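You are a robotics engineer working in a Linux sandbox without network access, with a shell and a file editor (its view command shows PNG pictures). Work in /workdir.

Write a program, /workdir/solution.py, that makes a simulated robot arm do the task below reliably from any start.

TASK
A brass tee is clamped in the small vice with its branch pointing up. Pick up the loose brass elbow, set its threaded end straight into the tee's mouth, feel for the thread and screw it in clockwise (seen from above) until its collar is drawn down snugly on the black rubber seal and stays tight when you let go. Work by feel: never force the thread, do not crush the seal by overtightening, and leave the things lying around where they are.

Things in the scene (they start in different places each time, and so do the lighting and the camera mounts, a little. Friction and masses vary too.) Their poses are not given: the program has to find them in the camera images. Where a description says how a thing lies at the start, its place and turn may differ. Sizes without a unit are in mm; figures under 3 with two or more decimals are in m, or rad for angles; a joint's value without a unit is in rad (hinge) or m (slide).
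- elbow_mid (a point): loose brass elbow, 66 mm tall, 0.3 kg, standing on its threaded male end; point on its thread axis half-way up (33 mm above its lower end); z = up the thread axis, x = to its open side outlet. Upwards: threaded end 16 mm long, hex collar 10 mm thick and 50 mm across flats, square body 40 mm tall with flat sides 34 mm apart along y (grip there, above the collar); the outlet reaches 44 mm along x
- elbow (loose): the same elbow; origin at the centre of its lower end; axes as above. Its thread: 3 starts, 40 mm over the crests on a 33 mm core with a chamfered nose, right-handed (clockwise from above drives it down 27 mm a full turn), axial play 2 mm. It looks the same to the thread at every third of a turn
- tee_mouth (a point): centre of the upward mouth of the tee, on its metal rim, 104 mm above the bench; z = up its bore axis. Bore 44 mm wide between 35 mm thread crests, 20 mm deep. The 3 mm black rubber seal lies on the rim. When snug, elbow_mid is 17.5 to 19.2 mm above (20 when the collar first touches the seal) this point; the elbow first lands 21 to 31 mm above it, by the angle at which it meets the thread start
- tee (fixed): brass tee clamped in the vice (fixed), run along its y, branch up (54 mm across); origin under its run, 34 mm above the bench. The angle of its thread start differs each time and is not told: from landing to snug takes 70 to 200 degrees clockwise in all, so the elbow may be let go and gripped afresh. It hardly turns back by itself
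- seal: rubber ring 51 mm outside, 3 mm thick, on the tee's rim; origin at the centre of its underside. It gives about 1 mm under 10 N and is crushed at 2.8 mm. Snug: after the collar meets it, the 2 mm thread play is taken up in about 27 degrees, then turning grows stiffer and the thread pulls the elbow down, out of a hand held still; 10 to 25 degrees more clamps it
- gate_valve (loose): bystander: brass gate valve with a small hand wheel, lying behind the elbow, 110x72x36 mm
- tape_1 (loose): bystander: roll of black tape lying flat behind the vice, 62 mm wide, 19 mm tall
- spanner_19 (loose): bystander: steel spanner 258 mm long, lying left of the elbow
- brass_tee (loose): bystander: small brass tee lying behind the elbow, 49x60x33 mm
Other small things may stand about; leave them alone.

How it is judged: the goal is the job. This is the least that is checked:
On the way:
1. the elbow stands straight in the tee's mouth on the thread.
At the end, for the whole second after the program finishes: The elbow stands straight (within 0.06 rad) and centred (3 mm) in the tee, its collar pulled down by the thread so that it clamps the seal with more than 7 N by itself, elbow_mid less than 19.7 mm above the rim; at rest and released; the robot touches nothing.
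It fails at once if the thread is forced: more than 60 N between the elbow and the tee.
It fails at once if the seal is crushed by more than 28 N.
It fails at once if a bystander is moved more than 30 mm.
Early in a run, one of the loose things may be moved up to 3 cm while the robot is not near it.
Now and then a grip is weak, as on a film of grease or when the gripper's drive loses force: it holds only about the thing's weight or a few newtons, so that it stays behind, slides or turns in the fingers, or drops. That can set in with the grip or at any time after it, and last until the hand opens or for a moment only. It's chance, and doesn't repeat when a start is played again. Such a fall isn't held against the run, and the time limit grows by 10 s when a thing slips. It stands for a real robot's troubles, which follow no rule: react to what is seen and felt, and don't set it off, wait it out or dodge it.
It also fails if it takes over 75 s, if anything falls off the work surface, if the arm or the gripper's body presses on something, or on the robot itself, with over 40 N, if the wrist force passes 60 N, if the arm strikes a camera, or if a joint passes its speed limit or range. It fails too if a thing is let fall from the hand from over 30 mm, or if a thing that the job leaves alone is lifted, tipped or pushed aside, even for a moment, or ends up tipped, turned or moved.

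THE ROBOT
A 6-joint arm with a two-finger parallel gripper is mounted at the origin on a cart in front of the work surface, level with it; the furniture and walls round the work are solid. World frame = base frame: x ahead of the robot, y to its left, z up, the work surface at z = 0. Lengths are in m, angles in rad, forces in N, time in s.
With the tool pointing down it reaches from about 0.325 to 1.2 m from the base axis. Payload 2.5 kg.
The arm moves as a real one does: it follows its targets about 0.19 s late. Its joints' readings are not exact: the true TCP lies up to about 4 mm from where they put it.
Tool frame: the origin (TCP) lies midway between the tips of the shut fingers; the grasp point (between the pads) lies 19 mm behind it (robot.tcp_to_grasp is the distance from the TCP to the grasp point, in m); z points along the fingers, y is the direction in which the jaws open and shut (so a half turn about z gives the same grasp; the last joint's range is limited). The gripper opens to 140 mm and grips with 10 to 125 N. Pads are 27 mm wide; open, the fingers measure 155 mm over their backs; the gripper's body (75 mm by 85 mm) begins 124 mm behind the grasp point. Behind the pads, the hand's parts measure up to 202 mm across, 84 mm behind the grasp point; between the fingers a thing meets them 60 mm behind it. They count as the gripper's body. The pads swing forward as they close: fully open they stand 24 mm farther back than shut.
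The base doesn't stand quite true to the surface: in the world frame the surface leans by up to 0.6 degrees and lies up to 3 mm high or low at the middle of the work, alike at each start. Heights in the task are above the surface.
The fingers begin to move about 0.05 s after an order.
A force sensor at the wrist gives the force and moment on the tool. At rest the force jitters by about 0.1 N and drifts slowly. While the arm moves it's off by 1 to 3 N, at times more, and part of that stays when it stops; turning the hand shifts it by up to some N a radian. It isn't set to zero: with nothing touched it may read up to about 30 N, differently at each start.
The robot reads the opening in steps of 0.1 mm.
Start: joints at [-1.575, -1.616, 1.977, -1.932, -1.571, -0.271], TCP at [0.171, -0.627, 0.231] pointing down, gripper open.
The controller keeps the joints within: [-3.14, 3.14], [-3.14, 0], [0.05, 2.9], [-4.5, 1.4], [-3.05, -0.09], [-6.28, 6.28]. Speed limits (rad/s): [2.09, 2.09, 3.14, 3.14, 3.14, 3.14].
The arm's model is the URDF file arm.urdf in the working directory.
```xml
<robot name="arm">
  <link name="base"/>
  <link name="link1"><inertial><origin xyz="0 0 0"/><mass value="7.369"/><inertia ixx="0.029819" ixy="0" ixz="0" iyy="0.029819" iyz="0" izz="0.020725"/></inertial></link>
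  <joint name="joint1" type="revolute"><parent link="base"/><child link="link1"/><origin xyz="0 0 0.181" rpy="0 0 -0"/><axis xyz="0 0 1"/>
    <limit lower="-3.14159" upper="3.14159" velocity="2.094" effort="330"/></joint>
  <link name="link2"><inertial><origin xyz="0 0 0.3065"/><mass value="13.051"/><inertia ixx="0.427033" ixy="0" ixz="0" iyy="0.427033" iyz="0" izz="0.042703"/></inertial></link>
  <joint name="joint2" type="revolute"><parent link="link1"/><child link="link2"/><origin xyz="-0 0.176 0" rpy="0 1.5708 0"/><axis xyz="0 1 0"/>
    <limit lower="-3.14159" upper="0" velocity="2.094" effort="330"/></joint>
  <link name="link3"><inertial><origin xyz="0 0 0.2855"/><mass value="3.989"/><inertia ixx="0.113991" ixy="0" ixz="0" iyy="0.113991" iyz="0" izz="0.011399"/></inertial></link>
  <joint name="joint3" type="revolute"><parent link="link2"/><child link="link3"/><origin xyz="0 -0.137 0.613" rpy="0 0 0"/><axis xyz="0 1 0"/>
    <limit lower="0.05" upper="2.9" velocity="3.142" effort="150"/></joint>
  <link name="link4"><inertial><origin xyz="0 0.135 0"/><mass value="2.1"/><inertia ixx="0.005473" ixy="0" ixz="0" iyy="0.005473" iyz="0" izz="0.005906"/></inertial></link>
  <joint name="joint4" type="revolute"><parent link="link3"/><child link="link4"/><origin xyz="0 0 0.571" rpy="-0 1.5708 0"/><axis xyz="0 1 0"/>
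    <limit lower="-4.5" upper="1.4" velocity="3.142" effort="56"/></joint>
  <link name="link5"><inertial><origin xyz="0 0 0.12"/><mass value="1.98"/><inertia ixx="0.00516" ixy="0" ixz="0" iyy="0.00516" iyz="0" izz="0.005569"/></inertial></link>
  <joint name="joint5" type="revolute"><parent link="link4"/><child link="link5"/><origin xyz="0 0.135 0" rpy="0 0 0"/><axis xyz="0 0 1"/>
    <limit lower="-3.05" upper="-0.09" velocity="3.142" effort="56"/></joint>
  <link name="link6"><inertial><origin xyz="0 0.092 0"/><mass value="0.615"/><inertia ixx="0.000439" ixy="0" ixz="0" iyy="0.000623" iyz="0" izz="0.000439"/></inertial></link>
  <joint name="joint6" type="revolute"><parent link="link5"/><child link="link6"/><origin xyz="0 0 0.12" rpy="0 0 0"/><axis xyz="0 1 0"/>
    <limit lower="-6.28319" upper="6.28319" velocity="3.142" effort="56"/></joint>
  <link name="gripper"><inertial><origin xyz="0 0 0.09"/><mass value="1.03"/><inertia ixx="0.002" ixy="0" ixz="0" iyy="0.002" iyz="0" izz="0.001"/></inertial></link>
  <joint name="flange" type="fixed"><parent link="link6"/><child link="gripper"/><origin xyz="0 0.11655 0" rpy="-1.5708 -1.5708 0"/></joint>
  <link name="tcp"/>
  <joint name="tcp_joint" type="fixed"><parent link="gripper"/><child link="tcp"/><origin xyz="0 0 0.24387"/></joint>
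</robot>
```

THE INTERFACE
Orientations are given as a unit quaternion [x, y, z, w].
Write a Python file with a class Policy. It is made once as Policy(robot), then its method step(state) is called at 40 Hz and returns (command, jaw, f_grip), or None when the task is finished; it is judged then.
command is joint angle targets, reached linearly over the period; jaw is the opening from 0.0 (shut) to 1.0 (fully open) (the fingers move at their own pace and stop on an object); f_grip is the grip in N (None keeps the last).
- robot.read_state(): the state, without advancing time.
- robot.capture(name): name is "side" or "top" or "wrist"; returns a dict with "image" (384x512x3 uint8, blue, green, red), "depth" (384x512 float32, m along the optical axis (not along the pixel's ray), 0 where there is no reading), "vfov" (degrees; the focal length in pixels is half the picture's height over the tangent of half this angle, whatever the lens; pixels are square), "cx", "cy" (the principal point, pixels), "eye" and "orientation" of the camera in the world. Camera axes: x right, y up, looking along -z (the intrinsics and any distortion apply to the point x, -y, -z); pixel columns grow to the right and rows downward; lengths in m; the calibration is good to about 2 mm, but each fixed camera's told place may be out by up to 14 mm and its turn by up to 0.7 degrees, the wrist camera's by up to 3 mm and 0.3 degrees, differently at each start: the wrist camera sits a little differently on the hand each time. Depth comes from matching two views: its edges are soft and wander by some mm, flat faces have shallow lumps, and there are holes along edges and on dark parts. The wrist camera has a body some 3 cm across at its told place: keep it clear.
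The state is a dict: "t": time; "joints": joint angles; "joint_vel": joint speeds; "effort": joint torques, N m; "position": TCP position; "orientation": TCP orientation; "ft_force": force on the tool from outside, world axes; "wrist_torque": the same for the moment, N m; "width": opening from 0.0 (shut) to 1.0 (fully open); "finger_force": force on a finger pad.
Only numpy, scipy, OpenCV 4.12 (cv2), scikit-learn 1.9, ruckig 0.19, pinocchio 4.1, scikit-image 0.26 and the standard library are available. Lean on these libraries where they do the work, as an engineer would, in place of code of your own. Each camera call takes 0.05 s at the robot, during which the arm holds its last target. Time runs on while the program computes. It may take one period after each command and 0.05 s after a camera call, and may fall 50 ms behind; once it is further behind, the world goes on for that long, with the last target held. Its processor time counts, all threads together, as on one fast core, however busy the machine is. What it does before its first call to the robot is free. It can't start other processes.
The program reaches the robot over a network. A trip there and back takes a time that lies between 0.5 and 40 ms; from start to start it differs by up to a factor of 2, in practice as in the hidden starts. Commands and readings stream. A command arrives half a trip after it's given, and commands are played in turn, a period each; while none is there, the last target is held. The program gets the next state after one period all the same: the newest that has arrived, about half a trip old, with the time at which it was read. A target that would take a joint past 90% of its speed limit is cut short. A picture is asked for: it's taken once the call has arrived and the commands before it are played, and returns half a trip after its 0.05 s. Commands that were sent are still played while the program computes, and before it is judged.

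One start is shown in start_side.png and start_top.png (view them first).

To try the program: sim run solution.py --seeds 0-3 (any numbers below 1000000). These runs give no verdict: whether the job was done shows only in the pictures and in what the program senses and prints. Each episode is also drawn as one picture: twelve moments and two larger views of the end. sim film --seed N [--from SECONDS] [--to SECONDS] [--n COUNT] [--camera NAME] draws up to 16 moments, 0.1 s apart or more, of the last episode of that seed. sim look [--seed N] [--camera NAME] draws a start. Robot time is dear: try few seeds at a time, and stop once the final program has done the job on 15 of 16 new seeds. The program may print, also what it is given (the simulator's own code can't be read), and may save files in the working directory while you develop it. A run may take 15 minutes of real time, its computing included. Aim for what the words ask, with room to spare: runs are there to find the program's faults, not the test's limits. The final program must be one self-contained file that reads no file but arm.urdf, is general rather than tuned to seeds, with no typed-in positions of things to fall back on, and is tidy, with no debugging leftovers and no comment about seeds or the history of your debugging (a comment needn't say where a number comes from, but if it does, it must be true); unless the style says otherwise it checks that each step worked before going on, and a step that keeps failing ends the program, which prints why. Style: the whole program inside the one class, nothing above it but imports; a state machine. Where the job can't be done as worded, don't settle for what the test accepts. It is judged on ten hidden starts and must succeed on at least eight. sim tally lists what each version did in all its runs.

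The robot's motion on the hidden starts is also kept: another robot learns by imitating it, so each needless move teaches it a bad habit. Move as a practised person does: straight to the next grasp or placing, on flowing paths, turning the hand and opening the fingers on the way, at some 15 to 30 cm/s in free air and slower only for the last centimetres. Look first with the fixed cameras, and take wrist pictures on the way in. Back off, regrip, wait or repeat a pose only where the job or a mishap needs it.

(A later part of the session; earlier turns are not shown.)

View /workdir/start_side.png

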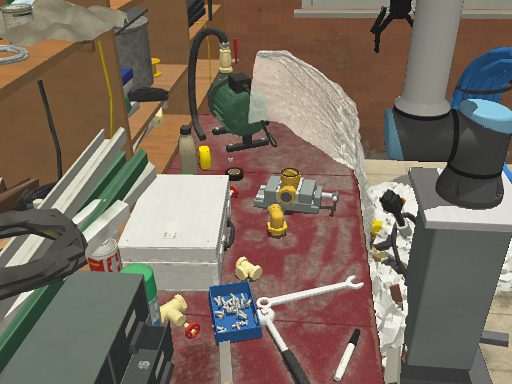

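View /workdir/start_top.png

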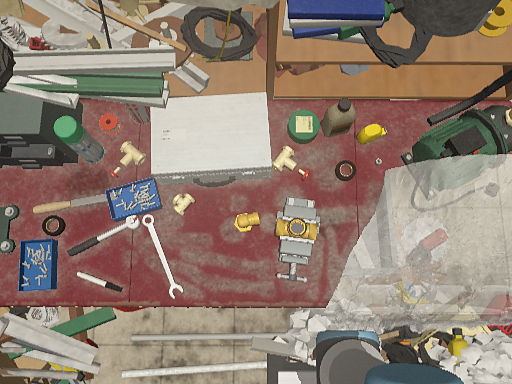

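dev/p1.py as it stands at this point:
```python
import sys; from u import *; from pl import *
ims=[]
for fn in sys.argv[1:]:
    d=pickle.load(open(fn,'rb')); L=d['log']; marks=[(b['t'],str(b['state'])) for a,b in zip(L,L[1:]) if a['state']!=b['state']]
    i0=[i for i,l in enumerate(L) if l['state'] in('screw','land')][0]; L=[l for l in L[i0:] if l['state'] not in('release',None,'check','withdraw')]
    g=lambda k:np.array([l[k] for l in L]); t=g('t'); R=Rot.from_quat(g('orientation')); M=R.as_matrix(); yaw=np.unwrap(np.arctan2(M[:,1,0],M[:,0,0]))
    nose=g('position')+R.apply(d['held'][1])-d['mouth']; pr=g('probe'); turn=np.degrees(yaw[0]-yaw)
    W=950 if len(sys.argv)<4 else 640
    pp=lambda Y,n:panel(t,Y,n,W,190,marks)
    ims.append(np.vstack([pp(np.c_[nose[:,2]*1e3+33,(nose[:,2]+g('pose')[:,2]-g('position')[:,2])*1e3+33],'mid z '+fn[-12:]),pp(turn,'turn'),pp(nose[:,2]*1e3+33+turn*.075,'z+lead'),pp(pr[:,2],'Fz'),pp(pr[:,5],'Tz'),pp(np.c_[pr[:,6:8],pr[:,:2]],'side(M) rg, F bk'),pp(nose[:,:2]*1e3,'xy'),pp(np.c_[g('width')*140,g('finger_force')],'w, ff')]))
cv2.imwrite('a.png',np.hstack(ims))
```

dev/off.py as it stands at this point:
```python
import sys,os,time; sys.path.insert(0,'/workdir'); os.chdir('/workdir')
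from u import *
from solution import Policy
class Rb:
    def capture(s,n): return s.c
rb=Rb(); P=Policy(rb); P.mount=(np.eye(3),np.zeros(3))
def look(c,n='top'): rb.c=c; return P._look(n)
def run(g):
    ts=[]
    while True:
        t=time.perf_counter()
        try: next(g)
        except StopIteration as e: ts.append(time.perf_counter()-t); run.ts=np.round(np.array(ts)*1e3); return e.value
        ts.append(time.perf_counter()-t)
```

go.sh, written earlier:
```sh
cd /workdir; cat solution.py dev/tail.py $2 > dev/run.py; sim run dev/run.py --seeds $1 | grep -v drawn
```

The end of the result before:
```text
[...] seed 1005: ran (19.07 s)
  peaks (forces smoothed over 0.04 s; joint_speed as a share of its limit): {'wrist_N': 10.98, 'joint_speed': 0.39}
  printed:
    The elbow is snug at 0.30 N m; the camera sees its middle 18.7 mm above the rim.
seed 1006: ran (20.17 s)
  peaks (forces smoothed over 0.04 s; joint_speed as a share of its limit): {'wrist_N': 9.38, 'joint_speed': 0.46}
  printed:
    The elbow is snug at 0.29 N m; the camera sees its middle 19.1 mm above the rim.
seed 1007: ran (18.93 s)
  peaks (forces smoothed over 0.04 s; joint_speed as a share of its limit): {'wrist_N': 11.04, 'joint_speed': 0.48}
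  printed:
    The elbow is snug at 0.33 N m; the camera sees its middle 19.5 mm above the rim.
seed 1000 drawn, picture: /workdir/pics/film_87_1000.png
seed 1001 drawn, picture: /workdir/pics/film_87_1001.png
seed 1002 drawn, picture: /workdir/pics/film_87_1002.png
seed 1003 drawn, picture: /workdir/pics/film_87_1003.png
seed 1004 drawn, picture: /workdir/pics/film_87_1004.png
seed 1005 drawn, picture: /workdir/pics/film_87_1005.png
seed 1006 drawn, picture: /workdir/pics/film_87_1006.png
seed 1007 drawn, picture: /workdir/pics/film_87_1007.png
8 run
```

```bash
cd /workdir; sim run solution.py --seeds 1008-1015
```

View /workdir/pics/film_87_1001.png

```text
seed 1008: ran (20.3 s, 0.12 s of it while the program computed)
  peaks (forces smoothed over 0.04 s; joint_speed as a share of its limit): {'wrist_N': 12.08, 'joint_speed': 0.46}
  printed:
    6.5 s, carry: the grip gives way.
    The elbow is snug at 0.26 N m; the camera sees its middle 19.4 mm above the rim.
seed 1009: ran (19.07 s, 0.48 s of it while the program computed)
  peaks (forces smoothed over 0.04 s; joint_speed as a share of its limit): {'wrist_N': 8.81, 'joint_speed': 0.37}
  printed:
    The elbow is snug at 0.32 N m; the camera sees its middle 19.1 mm above the rim.
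seed 1010: ran (21.67 s, 0.23 s of it while the program computed)
  peaks (forces smoothed over 0.04 s; joint_speed as a share of its limit): {'wrist_N': 9.33, 'joint_speed': 0.39}
  printed:
    The elbow is snug at 0.31 N m; the camera sees its middle 18.1 mm above the rim.
seed 1011: ran (19.86 s, 0.2 s of it while the program computed)
  peaks (forces smoothed over 0.04 s; joint_speed as a share of its limit): {'wrist_N': 11.31, 'joint_speed': 0.4}
  printed:
    The elbow is snug at 0.29 N m; the camera sees its middle 19.1 mm above the rim.
seed 1012: ran (18.82 s)
  peaks (forces smoothed over 0.04 s; joint_speed as a share of its limit): {'wrist_N': 11.99, 'joint_speed': 0.58}
  printed:
    The elbow is snug at 0.38 N m; the camera sees its middle 19.2 mm above the rim.
seed 1013: ran (20.46 s, 0.47 s of it while the program computed)
  peaks (forces smoothed over 0.04 s; joint_speed as a share of its limit): {'wrist_N': 8.69, 'joint_speed': 0.41}
  printed:
    The elbow is snug at 0.29 N m; the camera sees its middle 18.3 mm above the rim.
seed 1014: ran (18.96 s, 0.44 s of it while the program computed)
  peaks (forces smoothed over 0.04 s; joint_speed as a share of its limit): {'wrist_N': 8.71, 'joint_speed': 0.62}
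  printed:
    The elbow is snug at 0.29 N m; the camera sees its middle 20.0 mm above the rim.
seed 1015: ran (19.49 s, 0.23 s of it while the program computed)
  peaks (forces smoothed over 0.04 s; joint_speed as a share of its limit): {'wrist_N': 12.57, 'joint_speed': 0.47}
  printed:
    The elbow is snug at 0.29 N m; the camera sees its middle 18.9 mm above the rim.
seed 1008 drawn, picture: /workdir/pics/film_95_1008.png
seed 1009 drawn, picture: /workdir/pics/film_95_1009.png
seed 1010 drawn, picture: /workdir/pics/film_95_1010.png
seed 1011 drawn, picture: /workdir/pics/film_95_1011.png
seed 1012 drawn, picture: /workdir/pics/film_95_1012.png
seed 1013 drawn, picture: /workdir/pics/film_95_1013.png
seed 1014 drawn, picture: /workdir/pics/film_95_1014.png
seed 1015 drawn, picture: /workdir/pics/film_95_1015.png
8 run
```

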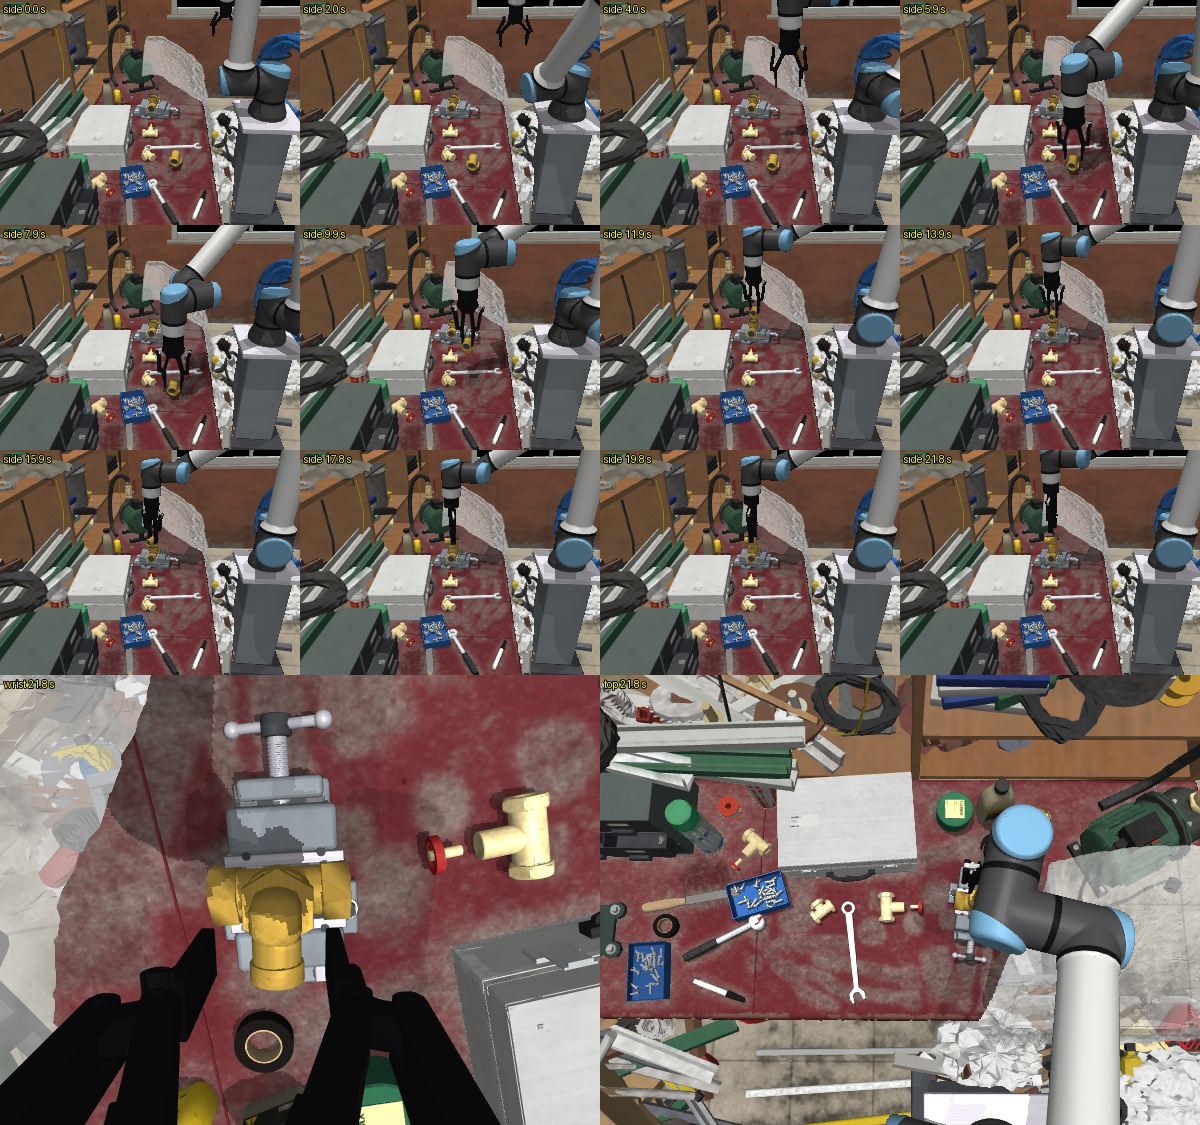

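```bash
cd /workdir/dev; cat > f_chk.py <<'E'
E
mkdir -p keep; mv r_*.pkl keep; bash go.sh 1014; bash go.sh 1004; python p1.py r_*.pkl
cat > t8.py <<'E'
from off import *
for fn in sorted(glob.glob('dev/keep/r_*.pkl')+glob.glob('dev/r_*.pkl')):
    d=pickle.load(open(fn,'rb')); c=d['pics'][-1]; P.mouth=d['mouth']; f=run(P._find_in_mouth(look(c)))
    R=Rot.from_quat(c['st']['orientation']).as_matrix(); print(fn,'turned back deg %.1f'%np.degrees(P._wrap(P._heading(f[0])-P._heading(R),np.pi)))
ims=[cv2.resize(cv2.imread(glob.glob('pics/film_*_%d.png'%s)[0] if s not in(1004,1014) else sorted(glob.glob('pics/film_*_%d.png'%s),key=os.path.getmtime)[0])[675:,:],(640,240)) for s in range(1000,1016)]
ims+=[ims[0]*0]*2
cv2.imwrite('dev/b.png',np.vstack([np.hstack(ims[i:i+3]) for i in range(0,18,3)]))
E
python t8.py; sim tally | tail -8
```

View /workdir/dev/a.png

View /workdir/dev/b.png

```text
seed 1014: ran (20.0 s)
  peaks (forces smoothed over 0.04 s; joint_speed as a share of its limit): {'wrist_N': 8.74, 'joint_speed': 0.61}
  printed:
    6.3 s, carry: the grip gives way.
    landed 29.1 [-0.2  0.2 33.6] q6 2.09
    touch 22.1 squeeze 1.71 after 13.1 deg T 0.26
    The elbow is snug at 0.29 N m; the camera sees its middle 20.1 mm above the rim.
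    /workdir/dev/r_19488827137.pkl cpu [] 0.013 | reach@0.0 approach@4.1 grip@5.8 carry@6.1 set_down@6.3 approach@7.0 grip@7.3 carry@7.6 align@9.6 land@11.0 screw@12.7 take_up@15.2 tighten@16.2 release@17.4 None@18.7
1 run
seed 1004: ran (19.72 s)
  peaks (forces smoothed over 0.04 s; joint_speed as a share of its limit): {'wrist_N': 15.6, 'joint_speed': 0.42}
  printed:
    landed 31.0 [ 0.4  0.1 34.2] q6 0.60
    13.5 s, take_up: the collar does not rest on the seal.
    touch 20.45 squeeze 1.69 after 12.5 deg T 0.26
    The elbow is snug at 0.27 N m; the camera sees its middle 18.4 mm above the rim.
    /workdir/dev/r_19527974647.pkl cpu [] 0.008 | reach@0.0 approach@4.2 grip@5.9 carry@6.2 align@8.4 land@9.3 screw@10.7 take_up@13.1 screw@13.5 take_up@15.0 tighten@15.7 release@17.1 None@18.4
1 run
dev/keep/r_18890284147.pkl turned back deg 0.7
dev/keep/r_18953623048.pkl turned back deg 2.3
dev/keep/r_19014214284.pkl turned back deg -0.1
dev/keep/r_19017506582.pkl turned back deg 1.0
dev/keep/r_19020001399.pkl turned back deg 1.5
dev/keep/r_19020334700.pkl turned back deg 0.0
dev/keep/r_19062130322.pkl turned back deg 1.4
dev/keep/r_19067658145.pkl turned back deg 0.1
dev/r_19488827137.pkl turned back deg 1.5
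dev/r_19527974647.pkl turned back deg 0.7
version 14, dev/run.py: 1 runs, on seeds 25; peak wrist force 8 N, highest fall 0 mm, largest shift of a thing to be left alone 0 mm
version 15, dev/cap.py: 24 runs, on seeds 100-123; peak wrist force 0 N, highest fall 0 mm, largest shift of a thing to be left alone 0 mm
version 16, dev/run.py: 1 runs, on seeds 26; peak wrist force 9 N, highest fall 0 mm, largest shift of a thing to be left alone 0 mm
version 17, dev/run.py: 1 runs, on seeds 27; peak wrist force 12 N, highest fall 0 mm, largest shift of a thing to be left alone 0 mm
version 18, dev/run.py: 6 runs, on seeds 30-35; peak wrist force 16 N, highest fall 0 mm, largest shift of a thing to be left alone 0 mm
version 19, solution.py: 16 runs, on seeds 1000-1015; peak wrist force 16 N, highest fall 0 mm, largest shift of a thing to be left alone 0 mm
version 20, dev/run.py: 2 runs, on seeds 1004,1014; peak wrist force 16 N, highest fall 0 mm, largest shift of a thing to be left alone 0 mm
The program as it stands hasn't run.
```

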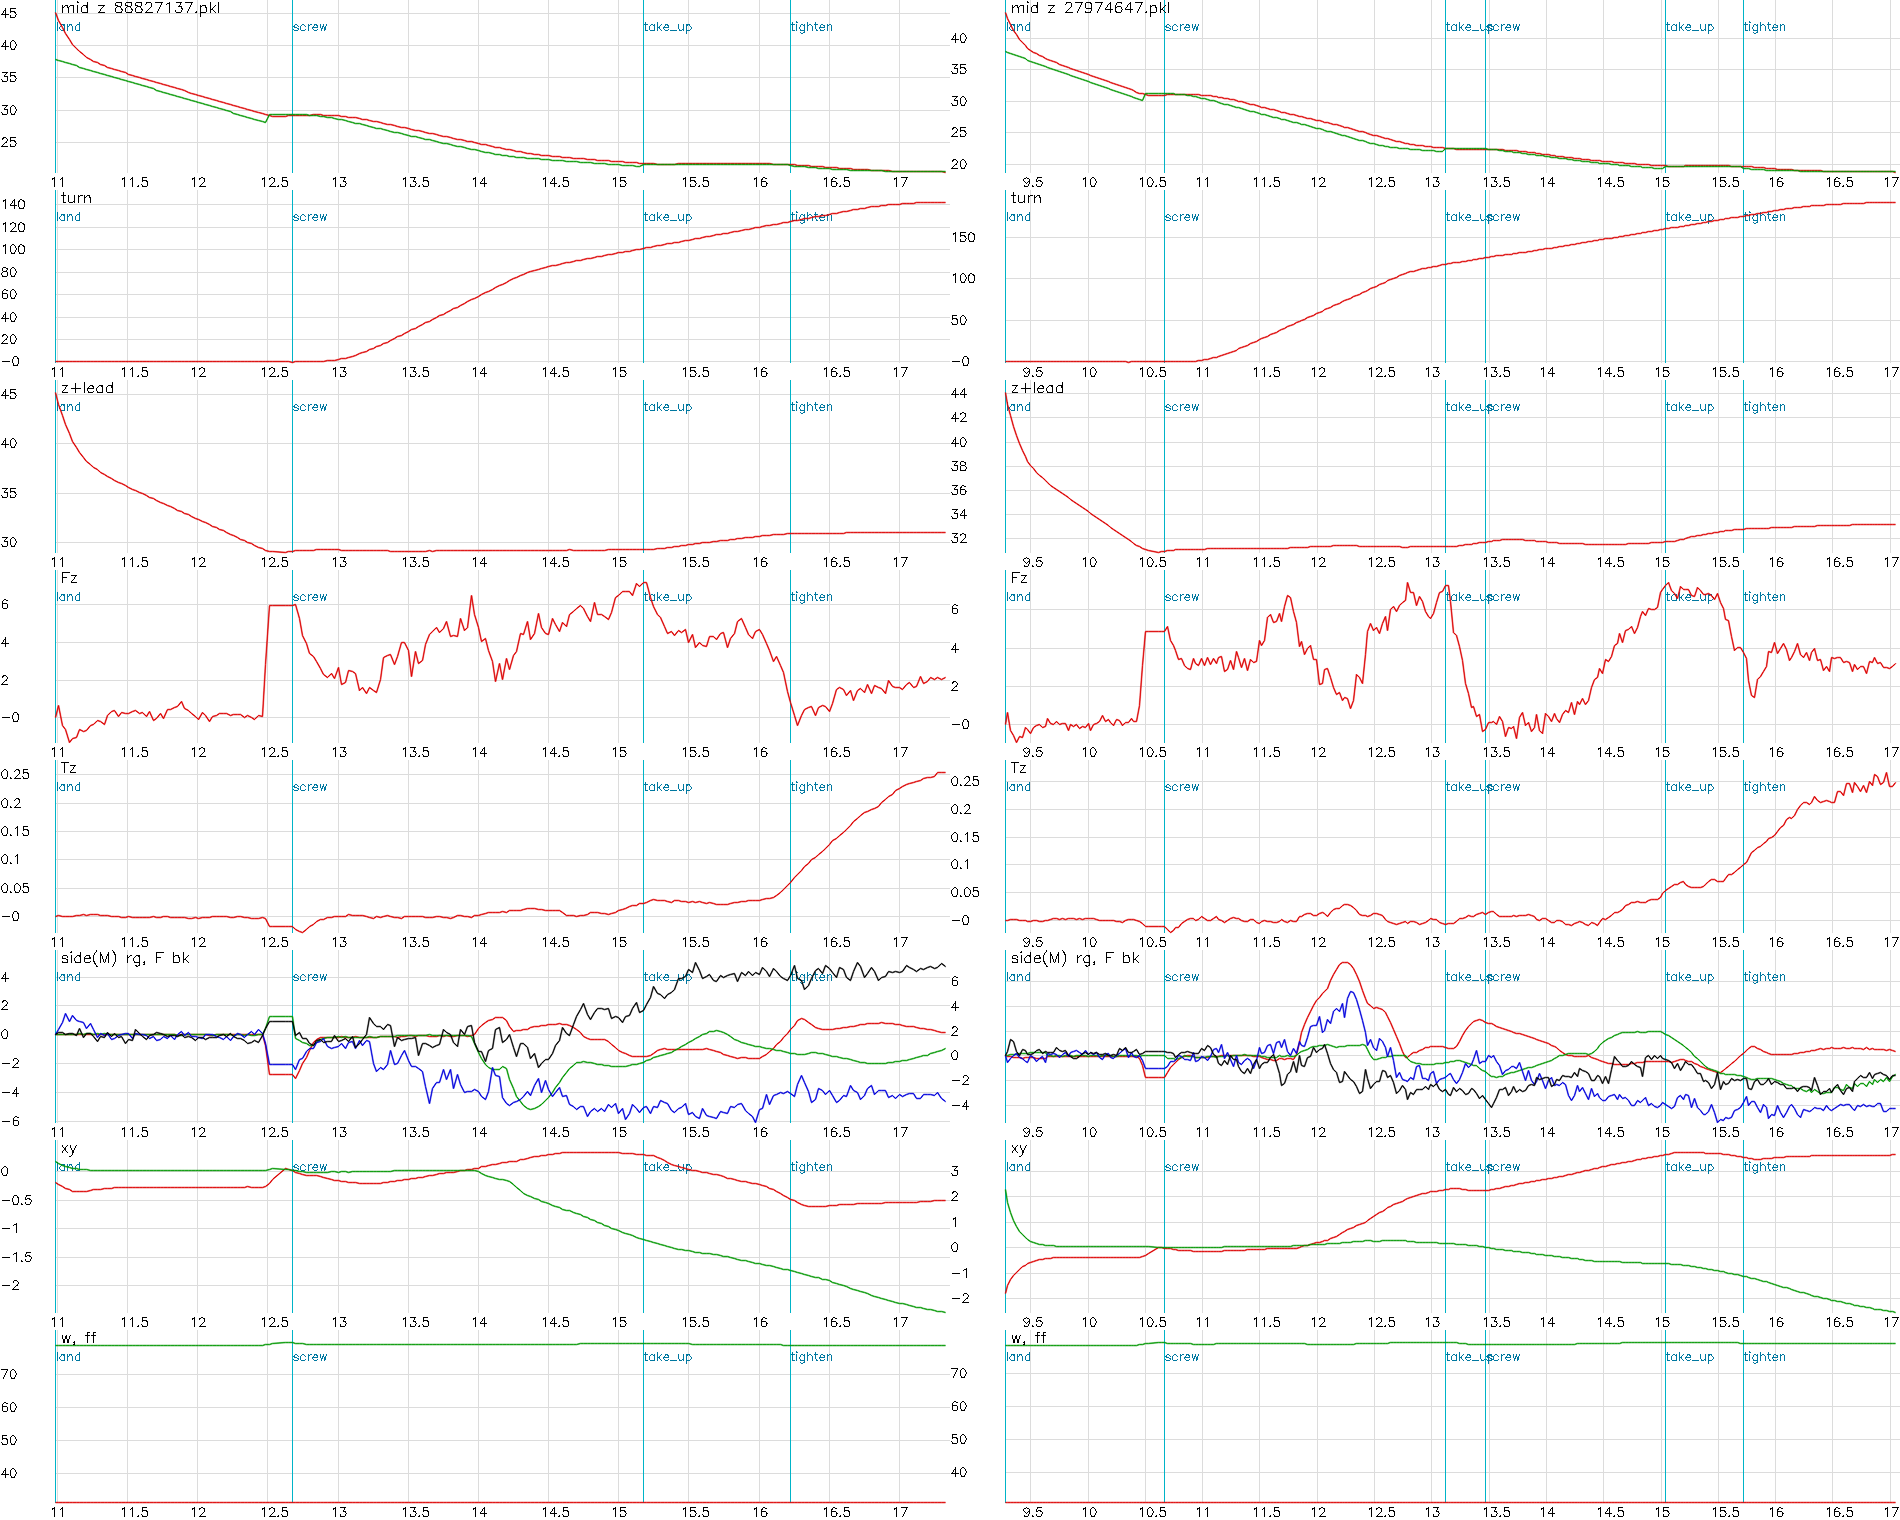

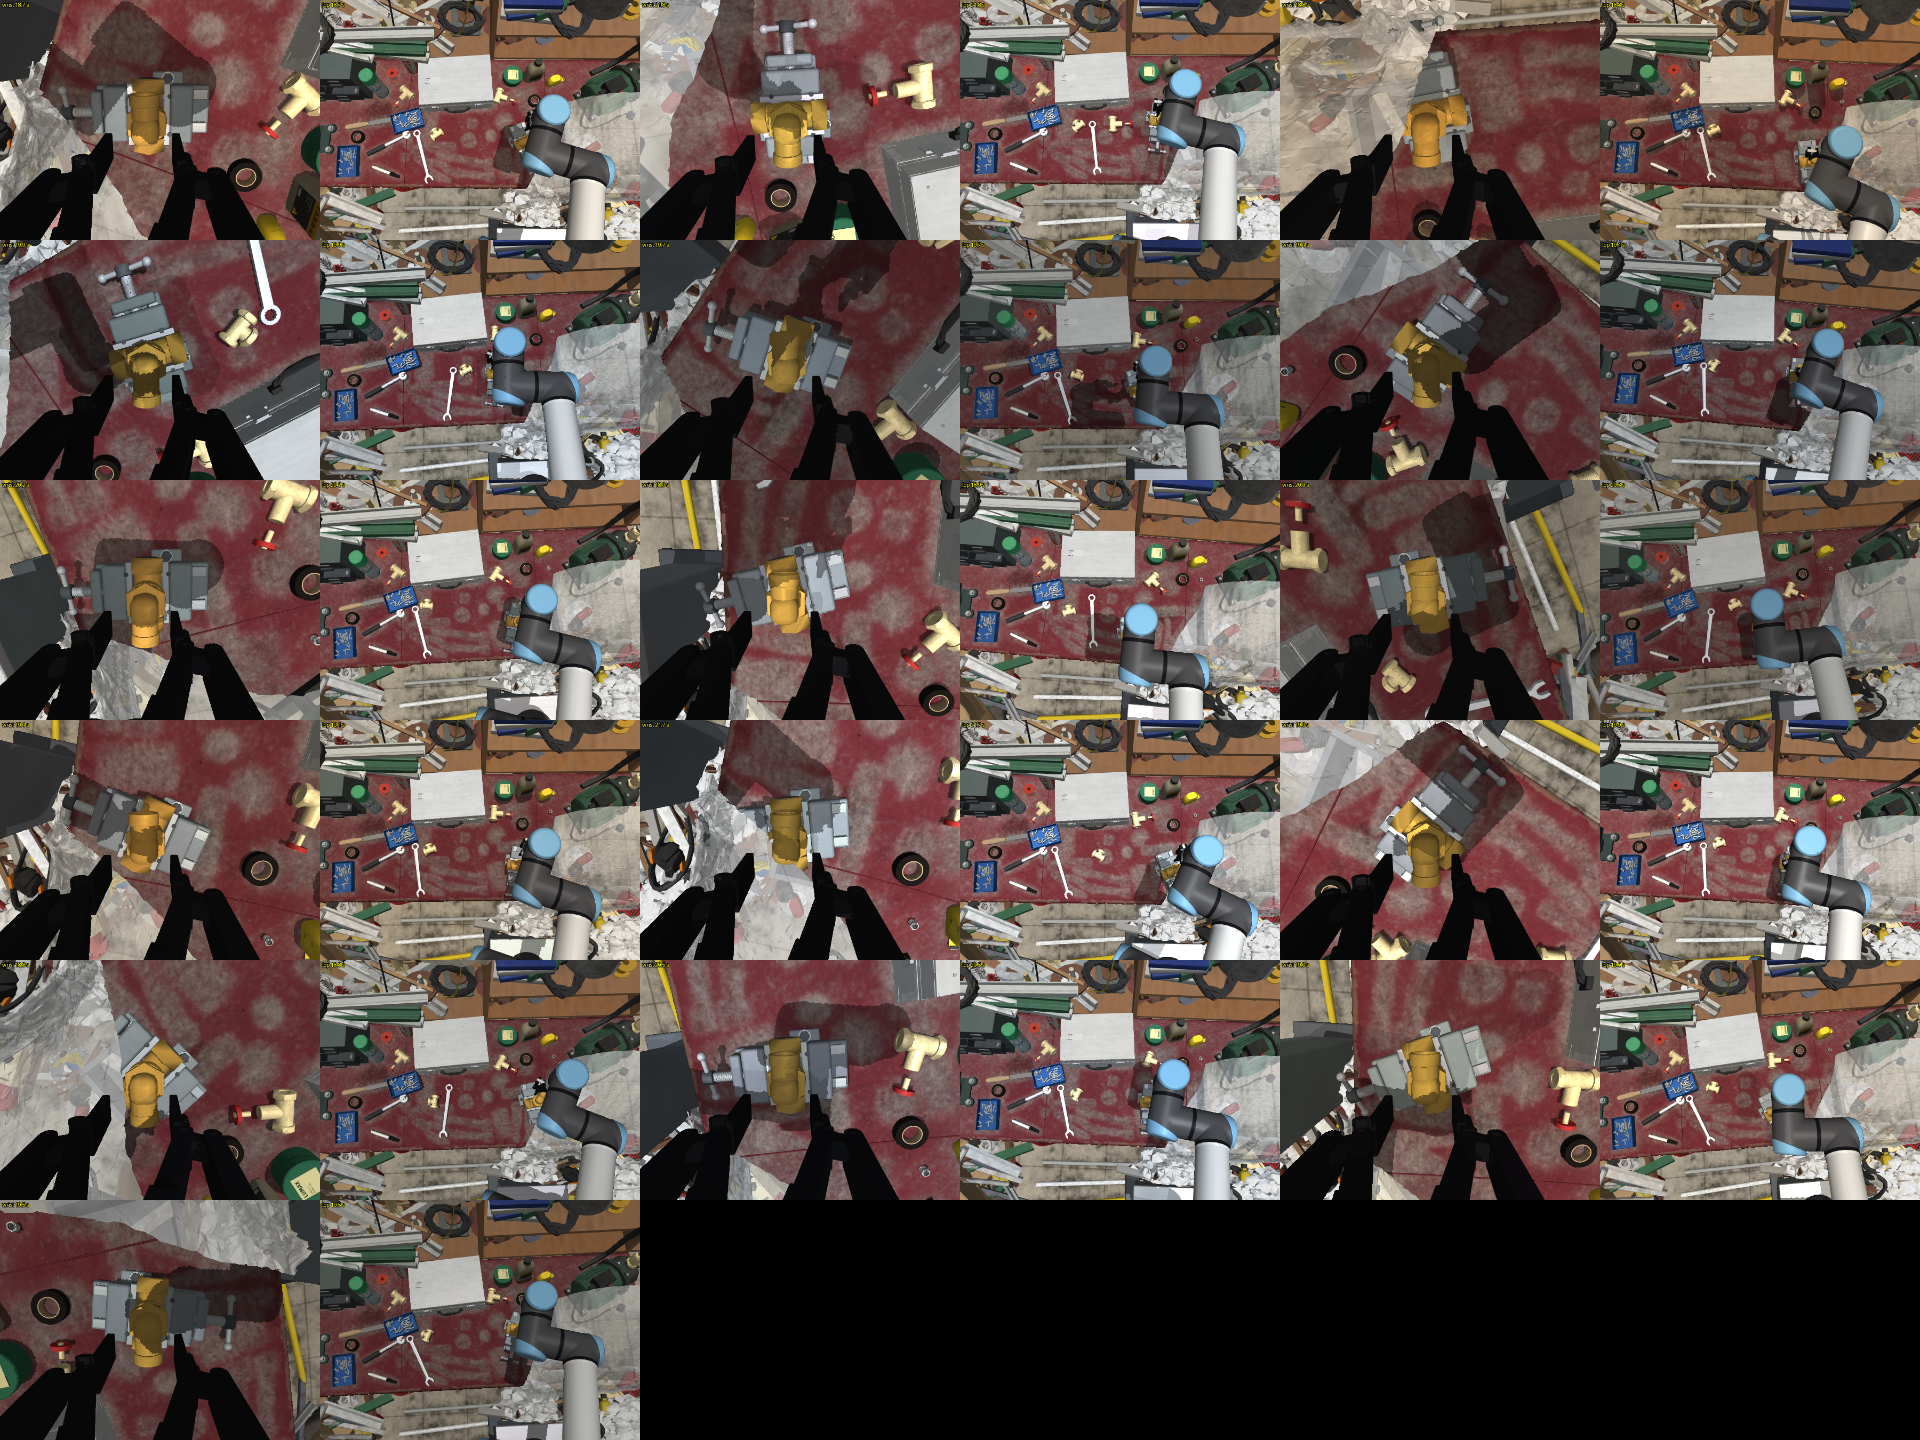

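```bash
cd /workdir; sim tally | cut -c1-200; grep -n "print(\|probe\|seed" solution.py; ls -l --time-style=full-iso solution.py pics/film_87_1000.png; rm -rf __pycache__
```

```text
versions 1-8: 41 runs
version 9, dev/run.py: 1 runs, on seeds 20; peak wrist force 13 N, highest fall 0 mm, largest shift of a thing to be left alone 0 mm
version 10, dev/run.py: 1 runs, on seeds 21; peak wrist force 10 N, highest fall 0 mm, largest shift of a thing to be left alone 0 mm
version 11, dev/run.py: 1 runs, on seeds 22; peak wrist force 11 N, highest fall 0 mm, largest shift of a thing to be left alone 0 mm
version 12, dev/run.py: 1 runs, on seeds 23; peak wrist force 22 N, highest fall 3 mm, largest shift of a thing to be left alone 0 mm
version 13, dev/run.py: 1 runs, on seeds 24; peak wrist force 16 N, highest fall 0 mm, largest shift of a thing to be left alone 0 mm
version 14, dev/run.py: 1 runs, on seeds 25; peak wrist force 8 N, highest fall 0 mm, largest shift of a thing to be left alone 0 mm
version 15, dev/cap.py: 24 runs, on seeds 100-123; peak wrist force 0 N, highest fall 0 mm, largest shift of a thing to be left alone 0 mm
version 16, dev/run.py: 1 runs, on seeds 26; peak wrist force 9 N, highest fall 0 mm, largest shift of a thing to be left alone 0 mm
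version 17, dev/run.py: 1 runs, on seeds 27; peak wrist force 12 N, highest fall 0 mm, largest shift of a thing to be left alone 0 mm
version 18, dev/run.py: 6 runs, on seeds 30-35; peak wrist force 16 N, highest fall 0 mm, largest shift of a thing to be left alone 0 mm
version 19, solution.py as it stands: 16 runs, on seeds 1000-1015; peak wrist force 16 N, highest fall 0 mm, largest shift of a thing to be left alone 0 mm
version 20, dev/run.py: 2 runs, on seeds 1004,1014; peak wrist force 16 N, highest fall 0 mm, largest shift of a thing to be left alone 0 mm
115:            print(f"Giving up, '{state}' keeps failing: {self.trouble}.")
122:        print(f"{self.now['t']:.1f} s, {self.state}: {trouble}.")
327:        print(f"The elbow is snug at {torque:.2f} N m; the camera sees {seen}.")
-rw-r--r-- 1 agent agent 1124426 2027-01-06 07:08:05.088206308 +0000 pics/film_87_1000.png
-rw-r--r-- 1 agent agent   42320 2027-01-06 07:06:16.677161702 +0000 solution.py
```

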